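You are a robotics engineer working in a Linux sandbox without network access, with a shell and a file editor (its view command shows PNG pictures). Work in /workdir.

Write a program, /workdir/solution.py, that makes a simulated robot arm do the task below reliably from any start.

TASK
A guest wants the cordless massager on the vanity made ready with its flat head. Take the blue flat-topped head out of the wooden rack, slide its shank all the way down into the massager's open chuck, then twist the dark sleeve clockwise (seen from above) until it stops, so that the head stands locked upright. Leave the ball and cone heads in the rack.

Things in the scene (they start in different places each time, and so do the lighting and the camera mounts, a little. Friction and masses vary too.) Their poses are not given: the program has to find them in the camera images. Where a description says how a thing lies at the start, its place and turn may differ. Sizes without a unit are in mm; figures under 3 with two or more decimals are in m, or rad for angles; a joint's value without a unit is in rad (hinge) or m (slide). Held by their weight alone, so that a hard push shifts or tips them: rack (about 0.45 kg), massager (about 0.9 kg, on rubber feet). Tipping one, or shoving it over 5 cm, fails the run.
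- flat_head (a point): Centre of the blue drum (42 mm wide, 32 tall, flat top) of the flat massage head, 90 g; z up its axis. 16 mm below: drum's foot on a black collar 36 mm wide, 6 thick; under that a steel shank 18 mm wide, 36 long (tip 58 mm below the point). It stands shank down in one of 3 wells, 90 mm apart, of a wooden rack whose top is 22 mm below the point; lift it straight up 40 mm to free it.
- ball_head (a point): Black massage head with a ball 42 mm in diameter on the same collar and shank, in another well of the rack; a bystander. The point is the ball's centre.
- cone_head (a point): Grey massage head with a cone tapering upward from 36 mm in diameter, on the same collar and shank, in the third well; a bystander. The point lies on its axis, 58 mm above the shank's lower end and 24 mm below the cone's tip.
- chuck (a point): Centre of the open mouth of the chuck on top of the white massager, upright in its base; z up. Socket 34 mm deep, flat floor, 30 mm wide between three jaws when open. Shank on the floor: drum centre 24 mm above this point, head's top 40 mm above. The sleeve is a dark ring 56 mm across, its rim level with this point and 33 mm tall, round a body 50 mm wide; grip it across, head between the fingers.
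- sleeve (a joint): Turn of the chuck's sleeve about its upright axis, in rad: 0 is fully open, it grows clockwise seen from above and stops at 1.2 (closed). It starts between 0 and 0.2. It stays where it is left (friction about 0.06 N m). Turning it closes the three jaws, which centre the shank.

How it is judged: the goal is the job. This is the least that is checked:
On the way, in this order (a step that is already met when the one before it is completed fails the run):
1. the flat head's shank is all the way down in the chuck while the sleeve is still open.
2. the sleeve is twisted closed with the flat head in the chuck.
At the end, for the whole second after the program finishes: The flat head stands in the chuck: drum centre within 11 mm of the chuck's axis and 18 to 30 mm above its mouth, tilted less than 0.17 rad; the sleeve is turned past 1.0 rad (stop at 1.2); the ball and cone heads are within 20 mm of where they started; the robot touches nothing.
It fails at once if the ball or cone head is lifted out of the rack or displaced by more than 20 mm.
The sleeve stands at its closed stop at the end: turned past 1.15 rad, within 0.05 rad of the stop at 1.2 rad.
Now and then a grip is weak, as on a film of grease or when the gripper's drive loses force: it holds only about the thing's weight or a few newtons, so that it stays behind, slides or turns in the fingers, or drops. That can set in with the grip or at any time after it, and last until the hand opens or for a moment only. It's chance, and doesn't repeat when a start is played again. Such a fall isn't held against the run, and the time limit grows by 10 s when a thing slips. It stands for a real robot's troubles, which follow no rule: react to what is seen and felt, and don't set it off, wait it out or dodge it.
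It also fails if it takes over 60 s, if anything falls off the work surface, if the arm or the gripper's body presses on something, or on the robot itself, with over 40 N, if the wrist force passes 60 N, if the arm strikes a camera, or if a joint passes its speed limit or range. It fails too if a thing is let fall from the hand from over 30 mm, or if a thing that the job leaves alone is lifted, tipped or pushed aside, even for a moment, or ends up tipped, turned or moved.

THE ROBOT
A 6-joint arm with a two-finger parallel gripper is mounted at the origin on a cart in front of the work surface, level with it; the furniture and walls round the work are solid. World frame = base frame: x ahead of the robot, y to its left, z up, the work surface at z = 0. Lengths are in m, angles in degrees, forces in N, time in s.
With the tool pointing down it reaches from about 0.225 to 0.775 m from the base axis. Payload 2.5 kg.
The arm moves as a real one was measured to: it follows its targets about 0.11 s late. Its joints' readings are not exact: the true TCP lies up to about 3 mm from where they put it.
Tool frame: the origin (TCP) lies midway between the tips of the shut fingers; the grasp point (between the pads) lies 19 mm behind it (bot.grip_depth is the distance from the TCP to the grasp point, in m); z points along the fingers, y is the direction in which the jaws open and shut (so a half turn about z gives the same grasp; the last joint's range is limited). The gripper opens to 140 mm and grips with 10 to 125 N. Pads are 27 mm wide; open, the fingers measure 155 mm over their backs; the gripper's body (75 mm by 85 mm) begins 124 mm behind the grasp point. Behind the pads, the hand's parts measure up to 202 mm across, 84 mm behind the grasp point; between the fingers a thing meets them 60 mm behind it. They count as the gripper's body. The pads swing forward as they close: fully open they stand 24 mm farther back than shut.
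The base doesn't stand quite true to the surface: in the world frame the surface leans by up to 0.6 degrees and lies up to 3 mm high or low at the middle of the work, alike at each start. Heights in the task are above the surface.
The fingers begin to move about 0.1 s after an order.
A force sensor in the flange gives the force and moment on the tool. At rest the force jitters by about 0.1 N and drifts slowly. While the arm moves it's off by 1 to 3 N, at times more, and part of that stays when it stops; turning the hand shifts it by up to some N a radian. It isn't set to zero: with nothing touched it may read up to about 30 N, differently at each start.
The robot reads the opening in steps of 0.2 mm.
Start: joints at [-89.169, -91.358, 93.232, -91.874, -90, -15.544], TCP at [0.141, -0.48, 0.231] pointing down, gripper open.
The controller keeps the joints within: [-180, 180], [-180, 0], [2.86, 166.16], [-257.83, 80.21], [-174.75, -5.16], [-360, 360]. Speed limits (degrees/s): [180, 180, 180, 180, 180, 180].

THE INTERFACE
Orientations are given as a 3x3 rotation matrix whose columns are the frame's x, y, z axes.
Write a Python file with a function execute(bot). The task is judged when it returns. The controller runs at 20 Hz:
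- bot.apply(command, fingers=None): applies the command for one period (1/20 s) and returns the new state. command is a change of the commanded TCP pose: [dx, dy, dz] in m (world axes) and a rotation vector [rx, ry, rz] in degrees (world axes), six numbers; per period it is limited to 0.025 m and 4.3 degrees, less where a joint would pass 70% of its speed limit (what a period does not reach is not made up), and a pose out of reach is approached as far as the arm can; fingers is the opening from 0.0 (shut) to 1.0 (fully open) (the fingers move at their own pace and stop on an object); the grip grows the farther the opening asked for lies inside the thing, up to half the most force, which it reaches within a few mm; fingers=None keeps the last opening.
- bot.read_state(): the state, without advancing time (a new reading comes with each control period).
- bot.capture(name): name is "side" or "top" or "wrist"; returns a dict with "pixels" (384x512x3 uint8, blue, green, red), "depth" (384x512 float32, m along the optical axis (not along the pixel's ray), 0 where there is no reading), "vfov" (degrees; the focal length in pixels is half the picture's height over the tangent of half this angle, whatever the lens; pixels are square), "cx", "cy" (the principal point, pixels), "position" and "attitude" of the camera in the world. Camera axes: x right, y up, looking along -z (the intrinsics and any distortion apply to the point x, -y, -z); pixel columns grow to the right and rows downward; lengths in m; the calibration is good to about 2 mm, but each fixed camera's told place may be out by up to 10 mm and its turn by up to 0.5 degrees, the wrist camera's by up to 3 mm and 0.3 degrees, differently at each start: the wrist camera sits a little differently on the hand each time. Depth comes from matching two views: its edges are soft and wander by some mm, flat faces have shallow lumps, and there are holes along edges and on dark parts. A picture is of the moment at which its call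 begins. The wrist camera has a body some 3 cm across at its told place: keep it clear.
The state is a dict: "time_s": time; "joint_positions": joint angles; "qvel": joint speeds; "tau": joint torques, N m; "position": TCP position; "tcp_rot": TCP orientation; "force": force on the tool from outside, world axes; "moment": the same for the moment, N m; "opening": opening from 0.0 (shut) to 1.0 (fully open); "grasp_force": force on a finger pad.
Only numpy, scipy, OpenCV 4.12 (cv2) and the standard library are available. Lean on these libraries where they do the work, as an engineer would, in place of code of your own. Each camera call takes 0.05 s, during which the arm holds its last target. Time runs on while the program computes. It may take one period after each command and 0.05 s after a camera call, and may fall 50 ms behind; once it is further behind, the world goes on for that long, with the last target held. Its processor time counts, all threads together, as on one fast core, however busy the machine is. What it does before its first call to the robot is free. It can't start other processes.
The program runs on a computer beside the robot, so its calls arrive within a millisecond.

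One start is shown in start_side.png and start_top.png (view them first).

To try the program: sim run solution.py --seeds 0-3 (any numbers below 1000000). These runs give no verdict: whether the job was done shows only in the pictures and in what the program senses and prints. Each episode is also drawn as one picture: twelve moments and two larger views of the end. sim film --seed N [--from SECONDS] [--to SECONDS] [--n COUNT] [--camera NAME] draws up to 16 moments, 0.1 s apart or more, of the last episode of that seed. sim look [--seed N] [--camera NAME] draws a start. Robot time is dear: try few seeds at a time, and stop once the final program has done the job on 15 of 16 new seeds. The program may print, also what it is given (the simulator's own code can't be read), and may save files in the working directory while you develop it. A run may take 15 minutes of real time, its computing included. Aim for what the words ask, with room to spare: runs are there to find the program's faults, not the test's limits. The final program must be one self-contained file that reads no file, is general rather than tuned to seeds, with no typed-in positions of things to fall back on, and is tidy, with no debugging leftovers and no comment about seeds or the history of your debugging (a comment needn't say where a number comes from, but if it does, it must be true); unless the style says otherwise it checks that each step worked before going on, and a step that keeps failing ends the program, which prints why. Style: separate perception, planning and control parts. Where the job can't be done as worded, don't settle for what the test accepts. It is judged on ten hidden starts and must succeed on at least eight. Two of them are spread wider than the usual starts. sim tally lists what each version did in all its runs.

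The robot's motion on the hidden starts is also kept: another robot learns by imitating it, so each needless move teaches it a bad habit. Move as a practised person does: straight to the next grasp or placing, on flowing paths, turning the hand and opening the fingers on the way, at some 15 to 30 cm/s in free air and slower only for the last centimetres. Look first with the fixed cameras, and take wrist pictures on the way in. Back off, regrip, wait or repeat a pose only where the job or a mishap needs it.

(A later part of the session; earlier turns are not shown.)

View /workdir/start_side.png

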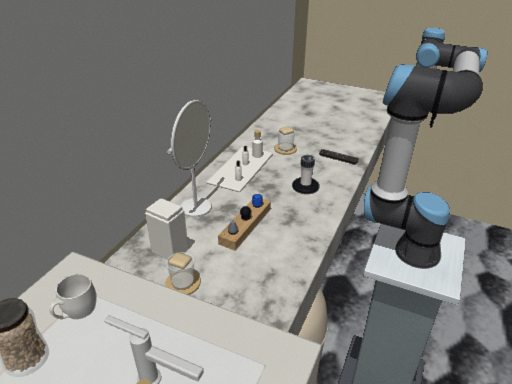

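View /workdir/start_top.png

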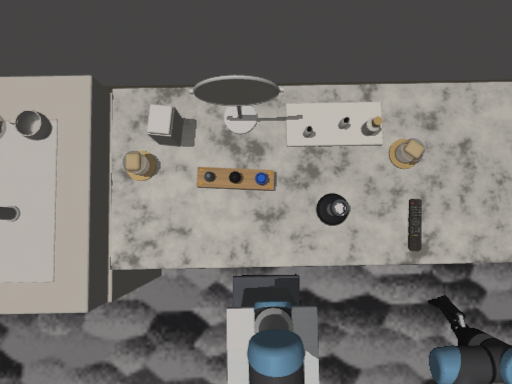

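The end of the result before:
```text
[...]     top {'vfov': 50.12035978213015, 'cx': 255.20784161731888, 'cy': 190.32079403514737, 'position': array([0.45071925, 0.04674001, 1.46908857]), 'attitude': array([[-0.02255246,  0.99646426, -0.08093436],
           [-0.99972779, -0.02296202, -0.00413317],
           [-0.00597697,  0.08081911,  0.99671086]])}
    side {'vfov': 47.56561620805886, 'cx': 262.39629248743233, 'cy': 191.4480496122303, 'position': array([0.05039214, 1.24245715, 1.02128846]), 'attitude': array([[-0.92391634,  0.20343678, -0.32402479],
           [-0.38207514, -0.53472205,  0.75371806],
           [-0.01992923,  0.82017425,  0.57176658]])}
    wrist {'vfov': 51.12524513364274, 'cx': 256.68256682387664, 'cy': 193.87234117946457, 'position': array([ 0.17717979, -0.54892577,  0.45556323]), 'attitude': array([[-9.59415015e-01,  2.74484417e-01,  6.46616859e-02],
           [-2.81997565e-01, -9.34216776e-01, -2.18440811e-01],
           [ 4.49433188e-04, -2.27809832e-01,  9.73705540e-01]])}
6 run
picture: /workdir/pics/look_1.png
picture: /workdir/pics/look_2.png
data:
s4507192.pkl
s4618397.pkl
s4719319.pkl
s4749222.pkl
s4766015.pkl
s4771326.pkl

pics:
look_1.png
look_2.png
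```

```bash
cd /workdir; cat > v.py <<'E'
import pickle,glob,cv2,numpy as np
def cloud(c):
    h,w=c['depth'].shape; f=h/2/np.tan(np.radians(c['vfov'])/2)
    u,v=np.meshgrid(np.arange(w),np.arange(h)); d=c['depth']
    P=np.stack([(u-c['cx'])/f*d,-(v-c['cy'])/f*d,-d],-1)@c['attitude'].T+c['position']; P[d==0]=np.nan
    return P
def hm(c,top=.2):
    z=cloud(c)[...,2]; im=cv2.applyColorMap(np.uint8(np.clip((np.nan_to_num(z)+.02)/(top+.02),0,1)*255),cv2.COLORMAP_TURBO); im[np.isnan(z)]=255; return im
if __name__=='__main__':
    ks=[4771326,4719319,4618397,4766015,4749222,4507192]
    D=[pickle.load(open(f'data/s{k}.pkl','rb')) for k in ks]
    for n,sl in(('top',np.s_[60:290,100:450]),('side',np.s_[80:310,100:450])):
        ims=[np.hstack([d[n]['pixels'][sl],hm(d[n])[sl]]) for d in D]
        cv2.imwrite(f'pics/{n}s.png',cv2.resize(np.vstack([np.hstack(ims[i:i+2]) for i in(0,2,4)]),None,fx=1.4,fy=1.4))
    d=D[0];s=d['state'];print(s['tcp_rot'].T@(d['wrist']['position']-s['position']),s['tcp_rot'].T@d['wrist']['attitude'])
    cv2.imwrite('pics/w.png',np.hstack([d['wrist']['pixels'],hm(d['wrist'],.4)]))
E
python3 v.py
```

View /workdir/pics/tops.png

View /workdir/pics/sides.png

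View /workdir/pics/w.png

```text
[ 0.07660158 -0.01523656 -0.22435704] [[ 8.72488292e-05  9.73702428e-01  2.27823560e-01]
 [ 9.99999899e-01  1.56736818e-05 -4.49954879e-04]
 [-4.41692992e-04  2.27823576e-01 -9.73702328e-01]]
```

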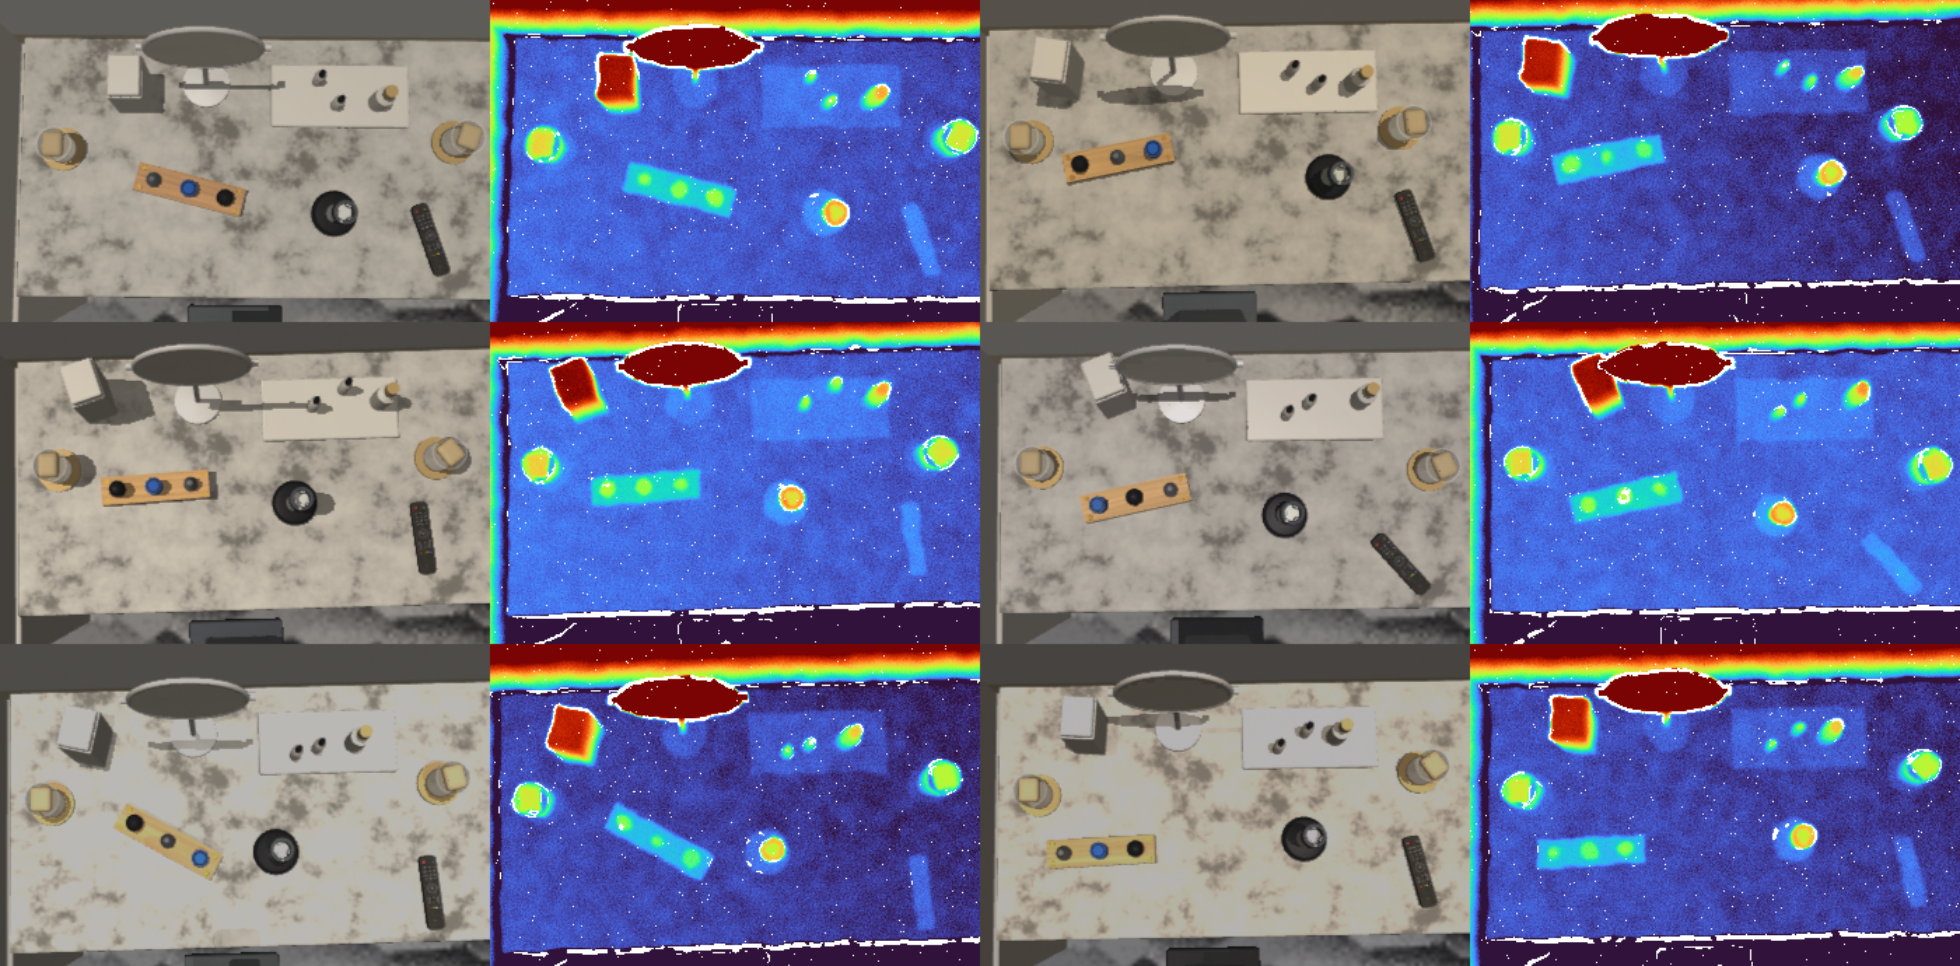

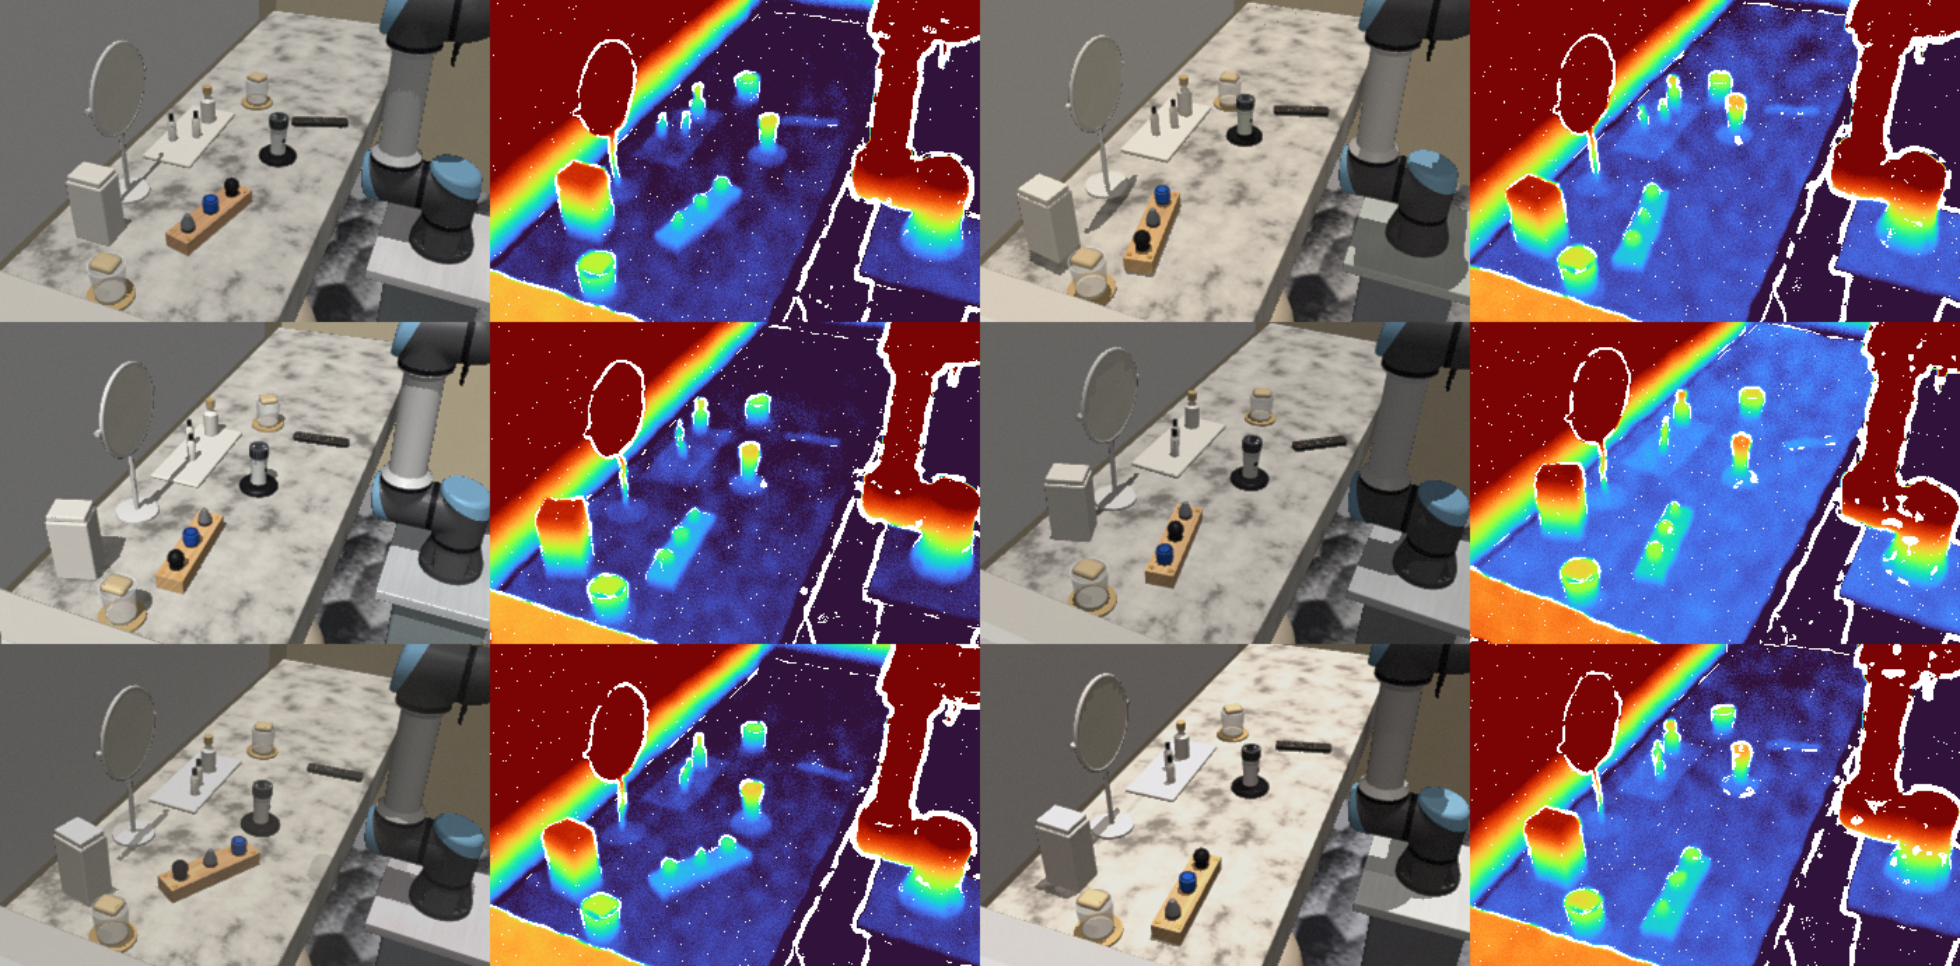

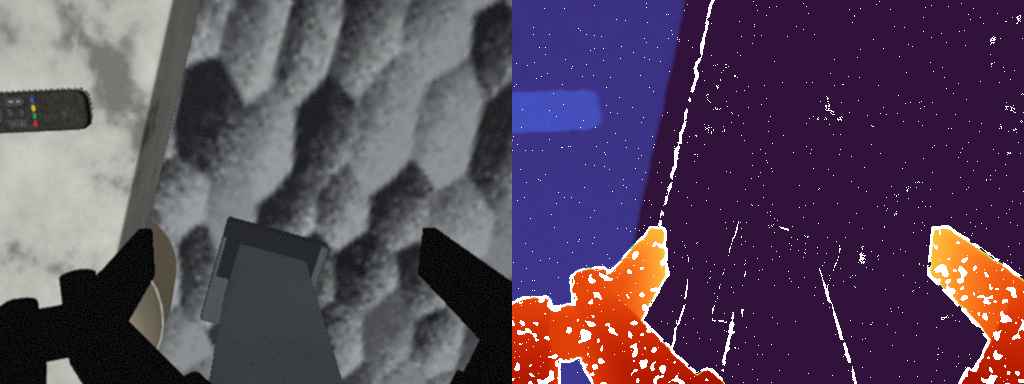

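```bash
cd /workdir; sim tally; cat > g.py <<'E'
from v import *
from scipy import ndimage as ni
np.set_printoptions(precision=3,suppress=True,linewidth=150)
ks=[4771326,4719319,4618397,4766015,4749222,4507192]
for k in ks:
    d=pickle.load(open(f'data/s{k}.pkl','rb'));c=d['top'];P=cloud(c)
    Q=P[(abs(P[...,2])<.03)&(P[...,0]>.2)]
    for t in(.03,.01,.006,.005):
        A=np.c_[Q[:,:2],np.ones(len(Q))];pl=np.linalg.lstsq(A,Q[:,2],rcond=None)[0];Q=Q[abs(A@pl-Q[:,2])<t]
    H=P[...,2]-P[...,:2]@pl[:2]-pl[2]
    print(k,pl,np.percentile(Q[:,:2],[.5,99.5],axis=0).ravel())
    L,n=ni.label((H>.03)&(P[...,0]>.15))
    hsv=cv2.cvtColor(c['pixels'],cv2.COLOR_BGR2HSV)
    for i in range(1,n+1):
        m=L==i
        if m.sum()>60: print('  ',m.sum(),P[m].min(0)[:2],P[m].max(0)[:2],np.percentile(H[m],[50,90,99]),np.median(hsv[m],0))
    m=(abs(hsv[...,0].astype(int)-110)<15)&(hsv[...,1]>120)&(H<.15)&(H>0)&(P[...,0]>.15)&(hsv[...,2]>50)
    print('  blue',m.sum(),np.median(P[m],0),np.median(H[m]),np.median(hsv[m],0))
E
python3 g.py; python3 -c "
import cv2;i=cv2.imread('start_top.png');print(cv2.cvtColor(i,cv2.COLOR_BGR2HSV)[179,255:270])"
```

```text
version 1, grab.py: 6 runs, on seeds 0-5; peak wrist force 0 N, highest fall 0 mm, largest shift of a thing to be left alone 0 mm
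The program as it stands hasn't run.
4771326 [-0.004  0.009  0.004] [ 0.303 -0.836  0.944  0.566]
   69713 [ 0.174 -0.833] [0.968 0.908] [0.216 0.524 0.576] [20. 19. 94.]
   254 [ 0.762 -0.384] [ 0.821 -0.312] [0.089 0.133 0.138] [ 19.   31.  154.5]
   92 [ 0.762 -0.25 ] [ 0.801 -0.213] [0.062 0.086 0.095] [ 19.  29. 121.]
   556 [ 0.644 -0.587] [ 0.738 -0.484] [0.086 0.111 0.116] [ 19.   65.5 148.5]
   565 [0.629 0.419] [0.72  0.522] [0.085 0.11  0.114] [ 19.  79. 157.]
   1476 [0.498 0.004] [0.625 0.273] [0.042 0.077 0.086] [ 15. 120. 174.]
   285 [ 0.477 -0.252] [ 0.542 -0.202] [0.118 0.135 0.139] [24.  8. 76.]
   3200 [ 0.15  -0.065] [0.217 0.073] [0.593 0.64  0.646] [101.  85.  89.]
   2353 [ 0.15  -0.599] [ 0.236 -0.319] [0.578 0.608 0.613] [23. 15. 51.]
  blue 96 [0.564 0.137 0.08 ] 0.07621384971994577 [109.  167.  127.5]
4719319 [-0.005  0.015 -0.003] [ 0.293 -0.855  0.935  0.575]
   62704 [ 0.154 -0.852] [0.952 0.879] [0.205 0.489 0.541] [19. 33. 85.]
   1234 [0.757 0.333] [0.87  0.461] [0.179 0.189 0.193] [ 19.  44. 163.]
   77 [ 0.804 -0.204] [ 0.844 -0.168] [0.058 0.081 0.093] [19. 43. 91.]
   235 [ 0.764 -0.382] [ 0.809 -0.316] [0.086 0.13  0.137] [ 19.  44. 107.]
   96 [ 0.764 -0.273] [ 0.808 -0.235] [0.062 0.091 0.099] [19.  42.  93.5]
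   497 [ 0.633 -0.53 ] [ 0.713 -0.419] [0.084 0.108 0.112] [ 19.  92. 148.]
   523 [0.614 0.435] [0.7   0.535] [0.087 0.107 0.111] [ 19.  90. 154.]
   1513 [0.546 0.117] [0.656 0.384] [0.041 0.076 0.085] [ 17. 133. 179.]
   300 [ 0.52 -0.32] [ 0.59 -0.25] [0.116 0.137 0.142] [27. 18. 73.]
   2107 [ 0.15  -0.512] [ 0.226 -0.313] [0.582 0.607 0.623] [19. 24. 50.]
   3194 [ 0.15  -0.044] [0.204 0.078] [0.598 0.642 0.646] [ 98.  77. 104.]
  blue 100 [0.621 0.162 0.073] 0.07656965741297528 [108.  174.  123.5]
4618397 [-0.     0.011  0.006] [ 0.308 -0.866  0.948  0.567]
   66163 [ 0.166 -0.862] [0.967 0.898] [0.217 0.517 0.578] [18. 23. 74.]
   1116 [0.787 0.307] [0.91  0.436] [0.181 0.19  0.193] [ 19.   34.  181.5]
   97 [ 0.839 -0.291] [ 0.878 -0.253] [0.064 0.09  0.098] [ 18.  33. 122.]
   240 [ 0.797 -0.403] [ 0.861 -0.344] [0.089 0.132 0.137] [ 18.  35. 149.]
   85 [ 0.794 -0.212] [ 0.836 -0.178] [0.061 0.087 0.096] [ 18.  33. 108.]
   493 [ 0.634 -0.577] [ 0.713 -0.465] [0.086 0.109 0.113] [ 19.  86. 151.]
   464 [0.631 0.423] [0.723 0.524] [0.088 0.108 0.113] [ 19.  90. 159.]
   1415 [0.573 0.077] [0.652 0.346] [0.041 0.074 0.084] [ 16. 127. 197.]
   238 [ 0.543 -0.188] [ 0.594 -0.117] [0.117 0.133 0.139] [23. 14. 80.]
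   2552 [ 0.15  -0.565] [ 0.24 -0.32] [0.591 0.612 0.628] [23. 17. 56.]
   3296 [ 0.15  -0.052] [0.215 0.073] [0.609 0.642 0.647] [100.   83.   98.5]
  blue 84 [0.612 0.213 0.085] 0.07624215747483637 [110.  162.5 137.5]
4766015 [-0.005  0.002  0.009] [ 0.3   -0.859  0.941  0.557]
   67208 [ 0.154 -0.849] [0.959 0.897] [0.209 0.516 0.572] [16. 15. 89.]
   274 [ 0.792 -0.408] [ 0.864 -0.341] [0.086 0.133 0.14 ] [ 17.  27. 158.]
   77 [ 0.797 -0.245] [ 0.837 -0.217] [0.064 0.089 0.097] [ 16.  25. 105.]
   65 [ 0.769 -0.189] [ 0.79 -0.16] [0.062 0.086 0.096] [ 17.  25. 104.]
   575 [ 0.6   -0.601] [ 0.693 -0.495] [0.082 0.109 0.113] [ 18.  68. 148.]
   496 [0.622 0.405] [0.703 0.509] [0.084 0.11  0.115] [ 18.   83.5 147. ]
   1402 [0.519 0.07 ] [0.639 0.343] [0.041 0.071 0.084] [ 16. 116. 194.]
   276 [ 0.498 -0.213] [ 0.555 -0.142] [0.114 0.132 0.138] [24. 12. 77.]
   2568 [ 0.15  -0.622] [ 0.236 -0.328] [0.585 0.61  0.624] [102.  14.  51.]
   3290 [ 0.15  -0.062] [0.211 0.061] [0.602 0.642 0.646] [102.  85.  77.]
  blue 73 [0.558 0.293 0.083] 0.07620079689160275 [109. 160. 144.]
4749222 [-0.006  0.009 -0.003] [ 0.29  -0.866  0.93   0.567]
   69411 [ 0.163 -0.868] [0.954 0.869] [0.249 0.547 0.604] [18. 20. 78.]
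   1201 [0.744 0.3  ] [0.865 0.421] [0.177 0.188 0.192] [ 18.  11. 165.]
   236 [ 0.76  -0.343] [ 0.822 -0.279] [0.088 0.13  0.135] [ 21.  29. 159.]
   73 [ 0.742 -0.17 ] [ 0.78  -0.139] [0.065 0.091 0.095] [ 19.  27. 110.]
   568 [ 0.635 -0.587] [ 0.724 -0.474] [0.083 0.109 0.114] [ 20.   70.5 154. ]
   484 [0.618 0.422] [0.703 0.507] [0.087 0.109 0.114] [ 20.  71. 157.]
   1418 [0.455 0.044] [0.64  0.296] [0.042 0.074 0.086] [ 21. 106. 186.]
   263 [ 0.486 -0.142] [ 0.554 -0.074] [0.114 0.132 0.135] [60.  7. 87.]
   1894 [ 0.15 -0.58] [ 0.225 -0.317] [0.572 0.603 0.609] [23. 14. 46.]
   2934 [ 0.15  -0.052] [0.204 0.076] [0.581 0.635 0.641] [100.  86.  84.]
  blue 87 [0.502 0.091 0.07 ] 0.0749139325046068 [107. 165. 153.]
4507192 [-0.004  0.009 -0.002] [ 0.298 -0.875  0.937  0.562]
   68261 [ 0.157 -0.876] [0.959 0.902] [0.234 0.535 0.589] [15. 25. 71.]
   1158 [0.761 0.278] [0.906 0.389] [0.178 0.188 0.192] [ 16.  11. 168.]
   236 [ 0.77  -0.345] [ 0.834 -0.28 ] [0.084 0.127 0.135] [ 19.  39. 120.]
   86 [ 0.793 -0.251] [ 0.832 -0.215] [0.062 0.088 0.099] [17.  35.5 98. ]
   61 [ 0.754 -0.179] [ 0.789 -0.149] [0.062 0.087 0.096] [ 16.  34. 106.]
   501 [ 0.662 -0.588] [ 0.749 -0.483] [0.081 0.109 0.114] [ 19.  77. 149.]
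   510 [0.62  0.413] [0.712 0.522] [0.082 0.107 0.112] [ 19.   78.  158.5]
   285 [ 0.502 -0.254] [ 0.57  -0.193] [0.115 0.134 0.14 ] [ 8. 10. 78.]
   1360 [0.474 0.166] [0.548 0.43 ] [0.04  0.074 0.084] [ 22. 106. 181.]
   2253 [ 0.15  -0.509] [ 0.23  -0.318] [0.586 0.609 0.629] [18. 21. 47.]
   3145 [ 0.15  -0.058] [0.209 0.075] [0.605 0.641 0.645] [100.  79.  95.]
  blue 92 [0.513 0.295 0.073] 0.07459049612317034 [109.  172.5 146.5]
[[114  89 120]
 [110 174 133]
 [111 160 105]
 [110 192 175]
 [110 194 181]
 [110 195 182]
 [110 197 181]
 [110 196 182]
 [110 196 178]
 [110 187 151]
 [110 162 101]
 [111 169 134]
 [140  22  71]
 [ 16 106  87]
 [ 17 109 112]]
```

```bash
cd /workdir; cat > ex.py <<'E'
import pickle,numpy as np
from scipy.spatial.transform import Rotation as Ro
def execute(bot):
    s=bot.read_state();c=[s['position'].copy(),s['tcp_rot'].copy()];out=[]
    R=np.array([[0,-1,0],[-1,0,0],[0,0,-1.]])
    def go(p,f,T,shots=()):
        n=int(T*20);dp=np.array(p)-c[0];dr=Ro.from_matrix(R@c[1].T).as_rotvec(degrees=True)
        u=np.linspace(0,1,n+1);w=np.diff(3*u*u-2*u**3)
        for i,a in enumerate(w):
            bot.apply(np.r_[dp*a,dr*a],f)
            if i in shots: snap()
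        c[0]=np.array(p);c[1]=R
        for i in range(8): bot.apply(np.zeros(6),f)
        snap()
    def snap():
        s=bot.read_state();w=bot.capture('wrist');w['state']=s;out.append(w);print(s['time_s'],s['position'],s['opening'],s['tcp_rot'].T@(w['position']-s['position']),s['force'],s['moment'])
    go([.564,.137,.19],.55,3.5,(60,))
    go([.564,.137,.11],.55,1,(10,))
    go([.564,.137,.21],.3,1)
    go([.51,-.15,.21],.3,1.5,(20,))
    go([.51,-.228,.21],0,1.5)
    go([.51,-.228,.16],.55,1.5)
    pickle.dump(out,open('/workdir/data/ex.pkl','wb'))
E
sim run ex.py --seeds 0; cat > g2.py <<'E'
from v import *
o=pickle.load(open('data/ex.pkl','rb'))
ims=[np.hstack([o[i]['pixels'],hm(o[i],.25)]) for i in(0,3,5,6,7,8)]
cv2.imwrite('pics/w.png',np.vstack([np.hstack(ims[i:i+2]) for i in(0,2,4)]))
ks=[4771326,4719319,4618397,4766015,4749222,4507192]
r=[]
for k in ks:
    p=pickle.load(open(f'data/s{k}.pkl','rb'))['wrist']['pixels'];r.append(np.vstack([p[210:290,110:190],p[210:290,400:480]]))
cv2.imwrite('pics/f.png',cv2.resize(np.uint8((np.hstack(r)/255)**.5*255),None,fx=4,fy=4,interpolation=cv2.INTER_NEAREST))
E
python3 g2.py
```

View /workdir/pics/w.png

View /workdir/pics/f.png

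```text
seed 0: ran (14.15 s)
  peaks (forces smoothed over 0.04 s; joint_speed as a share of its limit): {'wrist_N': 2.29, 'joint_speed': 0.31}
  printed:
    3.05 [0.53526265 0.09488504 0.19285234] 0.5501714285714285 [ 0.07661172 -0.01523262 -0.22437092] [  8.35894147   8.20610604 -15.80650885] [ 0.36992839 -0.16381072  0.09711107]
    3.95 [0.56399087 0.13699883 0.1899991 ] 0.5501714285714285 [ 0.07660346 -0.01524002 -0.22436671] [  7.37950961   8.26655462 -16.39154266] [ 0.32833525 -0.10991665  0.09036883]
    4.55 [0.56410682 0.13699945 0.15645864] 0.5501714285714285 [ 0.0766013  -0.01523286 -0.2243641 ] [  7.97158432   9.22994526 -15.75316712] [ 0.34338396 -0.12490332  0.09727833]
    5.45 [0.56400531 0.13699891 0.11000512] 0.5501714285714285 [ 0.07660413 -0.01522965 -0.22436394] [  7.17663266   8.265675   -15.123411  ] [ 0.31425642 -0.11157898  0.08955529]
    6.9 [0.56400301 0.13699477 0.21000223] 0.29998571428571424 [ 0.07660274 -0.01523357 -0.22436456] [  7.06045048   8.73904586 -15.80128135] [ 0.35576916 -0.11744149  0.10285878]
    8.0 [ 0.52709043 -0.06098278  0.21007941] 0.29998571428571424 [ 0.07660092 -0.01523501 -0.22436607] [  6.82761091   8.64233006 -15.46574849] [ 0.30472974 -0.10708554  0.1015291 ]
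    8.9 [ 0.51000565 -0.15000924  0.21000833] 0.29998571428571424 [ 0.07659999 -0.01523314 -0.22435796] [  7.27785931   8.77503676 -16.0055829 ] [ 0.33538751 -0.1155554   0.09891412]
    10.85 [ 0.50999425 -0.22800691  0.20999824] 0.0 [ 0.07659993 -0.01523851 -0.22436899] [  7.52922152   9.20796523 -15.73044128] [ 0.35593723 -0.1253167   0.10470695]
    12.8 [ 0.51000175 -0.22800753  0.16000599] 0.5501714285714285 [ 0.07659825 -0.01523541 -0.22436258] [  7.77650508   9.04847878 -15.21443445] [ 0.34784172 -0.12785752  0.10641969]
seed 0 drawn, picture: /workdir/pics/film_7_0.png
1 run
```

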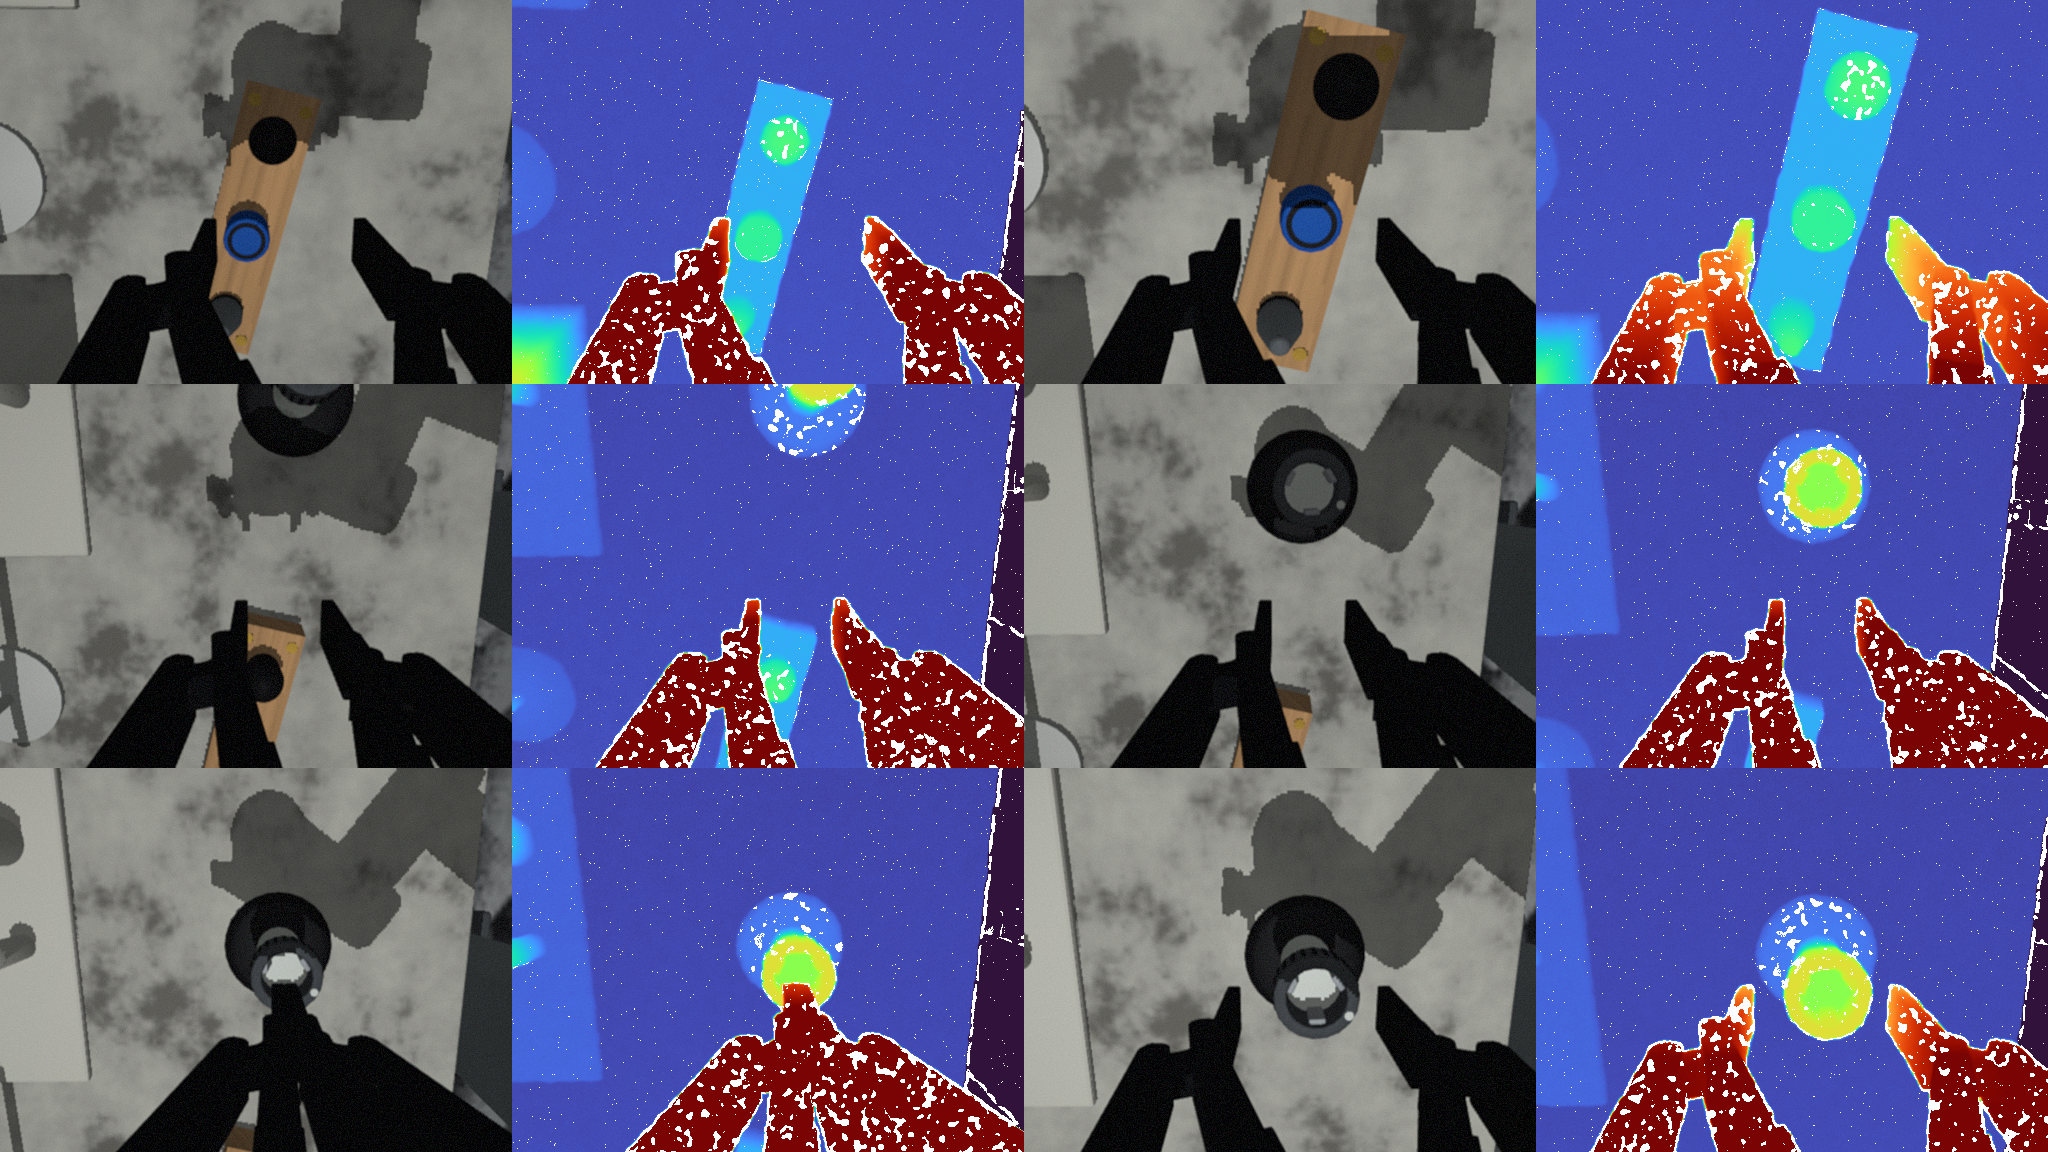

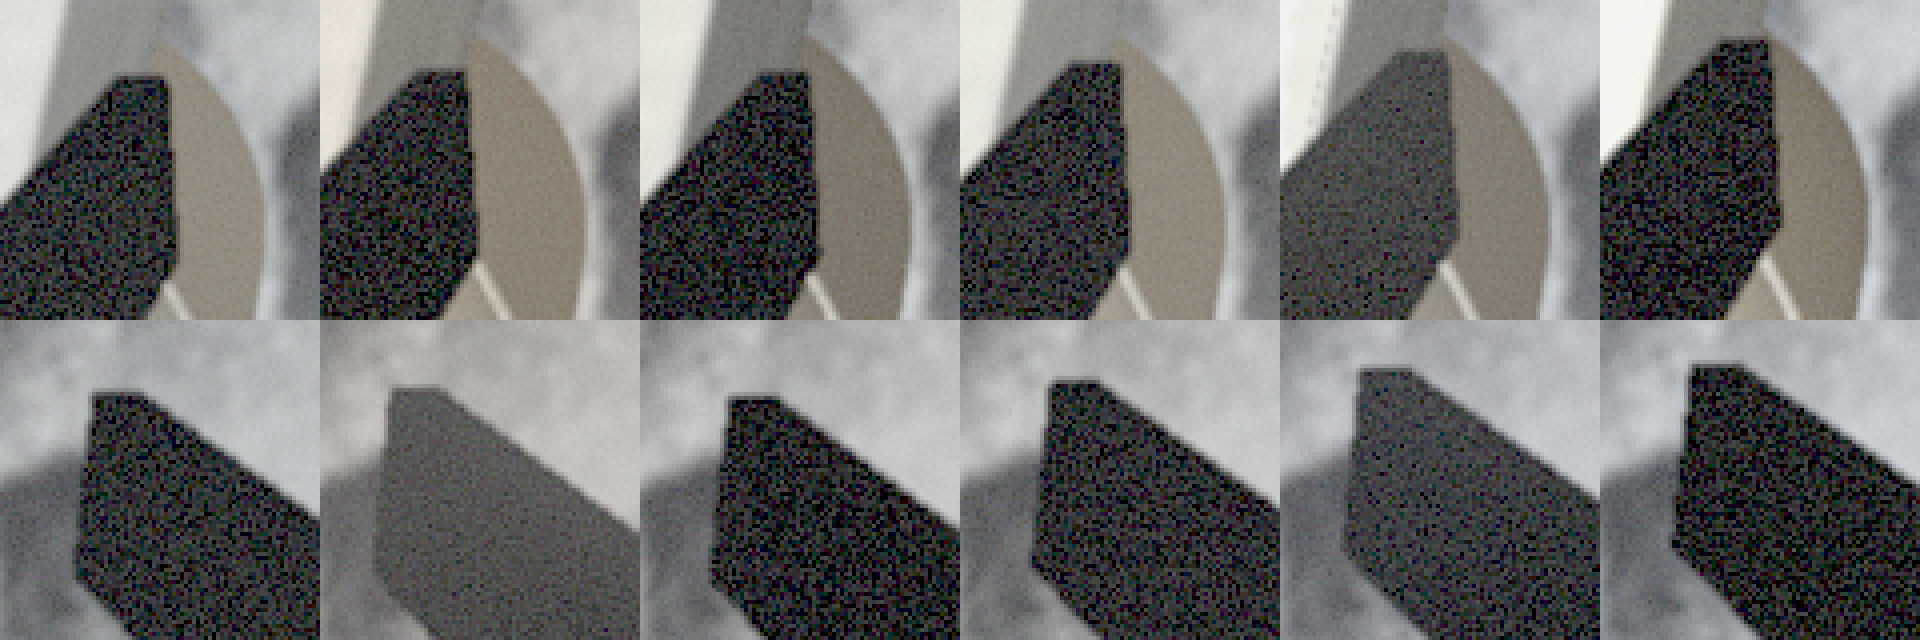

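```bash
cd /workdir; cat > g3.py <<'E'
from v import *
from scipy import ndimage as ni
np.set_printoptions(precision=2,suppress=True,linewidth=150)
o=pickle.load(open('data/ex.pkl','rb'))
def circ(q):
    a=np.linalg.lstsq(np.c_[2*q,np.ones(len(q))],(q*q).sum(1),rcond=None)[0];r=np.sqrt(a[2]+a[:2]@a[:2]);return np.r_[a[:2],r,np.std(np.linalg.norm(q-a[:2],axis=1))]*1e3
def onz(c,uv,z):
    f=192/np.tan(np.radians(c['vfov'])/2);r=np.c_[(uv[:,0]-c['cx'])/f,-(uv[:,1]-c['cy'])/f,-np.ones(len(uv))]@c['attitude'].T
    return c['position']+r*((z-c['position'][2])/r[:,2])[:,None]
T=[]
for i,c in enumerate(o):
    if i==5: continue
    P=cloud(c);g=[.564,.137] if i<5 else [.51,-.228]
    m=(np.linalg.norm(P[...,:2]-g,axis=-1)<.04)&(P[...,2]<(.095 if i<5 else .15))
    z=np.percentile(P[m][:,2],90);t=m&(P[...,2]>z-.004);z=np.median(P[t][:,2])
    ct=max(cv2.findContours(np.uint8(ni.binary_closing(t,iterations=2)),0,1)[0],key=len)[:,0]
    Q=P[t];pl=np.linalg.lstsq(np.c_[Q[:,:2],np.ones(len(Q))],Q[:,2],rcond=None)[0]
    print(i,z*1e3,circ(onz(c,ct,z)[:,:2]),np.degrees(pl[:2]))
    u,v=ct.mean(0).astype(int);sl=np.s_[v-60:v+60,u-60:u+60]
    h=cv2.applyColorMap(np.uint8(np.clip((np.nan_to_num(P[...,2])-z+.012)/.016,0,1)*255),cv2.COLORMAP_TURBO);h[c['depth']==0]=255
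    T.append(np.vstack([np.uint8((c['pixels'][sl]/255)**.6*255),h[sl]]))
cv2.imwrite('pics/w.png',cv2.resize(np.vstack([np.hstack(T[:4]),np.hstack(T[4:])]),None,fx=3,fy=3,interpolation=0))
print(o[3]['pixels'][178:258:2,287])
E
python3 g3.py
```

View /workdir/pics/w.png

```text
0 81.57258618774993 [558.81 137.93  19.38   0.52] [1.44 0.98]
1 81.57352302822352 [559.7  138.77  19.35   0.48] [-0.15  0.95]
2 81.50861004115895 [559.72 138.13  19.33   0.42] [-0.15  1.31]
3 81.63116417603206 [559.43 138.4   19.54   0.33] [0.04 1.04]
4 81.5074284102733 [559.72 138.22  19.28   0.41] [0.19 1.06]
6 140.650493809022 [ 503.59 -223.67   25.88    0.52] [0.03 0.15]
7 140.4039172422144 [ 502.63 -225.26   23.42    3.71] [0.03 0.73]
8 140.54805588550553 [ 502.72 -224.83   26.81    0.55] [0.07 0.3 ]
[[ 41  54  75]
 [ 42  59  75]
 [ 39  57  71]
 [ 45  44  53]
 [ 64  29   0]
 [ 69  34   8]
 [ 68  34  12]
 [ 69  36  21]
 [ 73  28   4]
 [ 80  38  19]
 [ 61  27  11]
 [ 25  17  24]
 [  0   0   0]
 [ 36  21  20]
 [ 68  29   5]
 [132  65  24]
 [160  80  39]
 [156  77  22]
 [159  78  33]
 [163  84  38]
 [152  71  24]
 [158  79  34]
 [154  77  29]
 [155  77  26]
 [157  78  32]
 [155  76  24]
 [155  78  30]
 [158  78  36]
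 [158  79  33]
 [155  81  32]
 [155  78  25]
 [157  80  32]
 [138  70  30]
 [ 46  30  27]
 [ 23  27  27]
 [ 92  43  22]
 [154  73  20]
 [127 105 119]
 [ 90 130 166]
 [ 87 127 164]]
```

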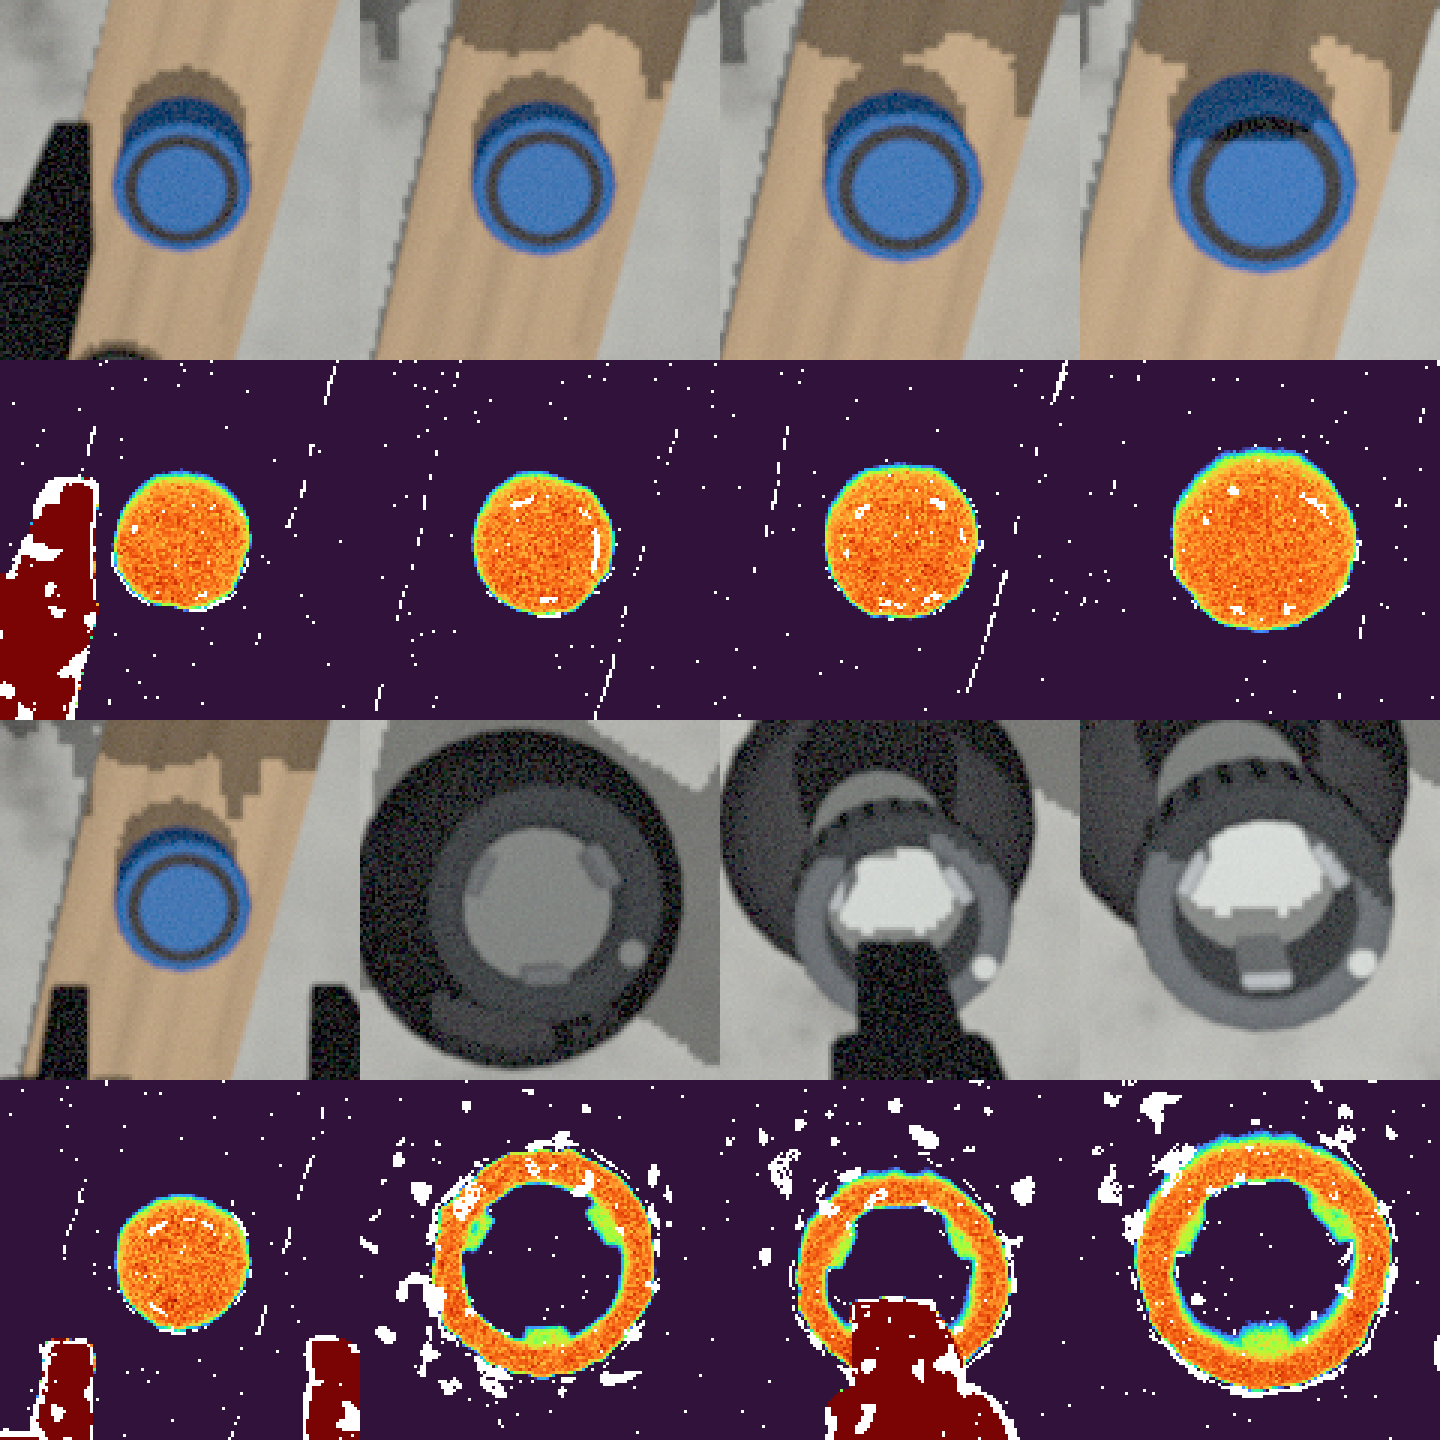

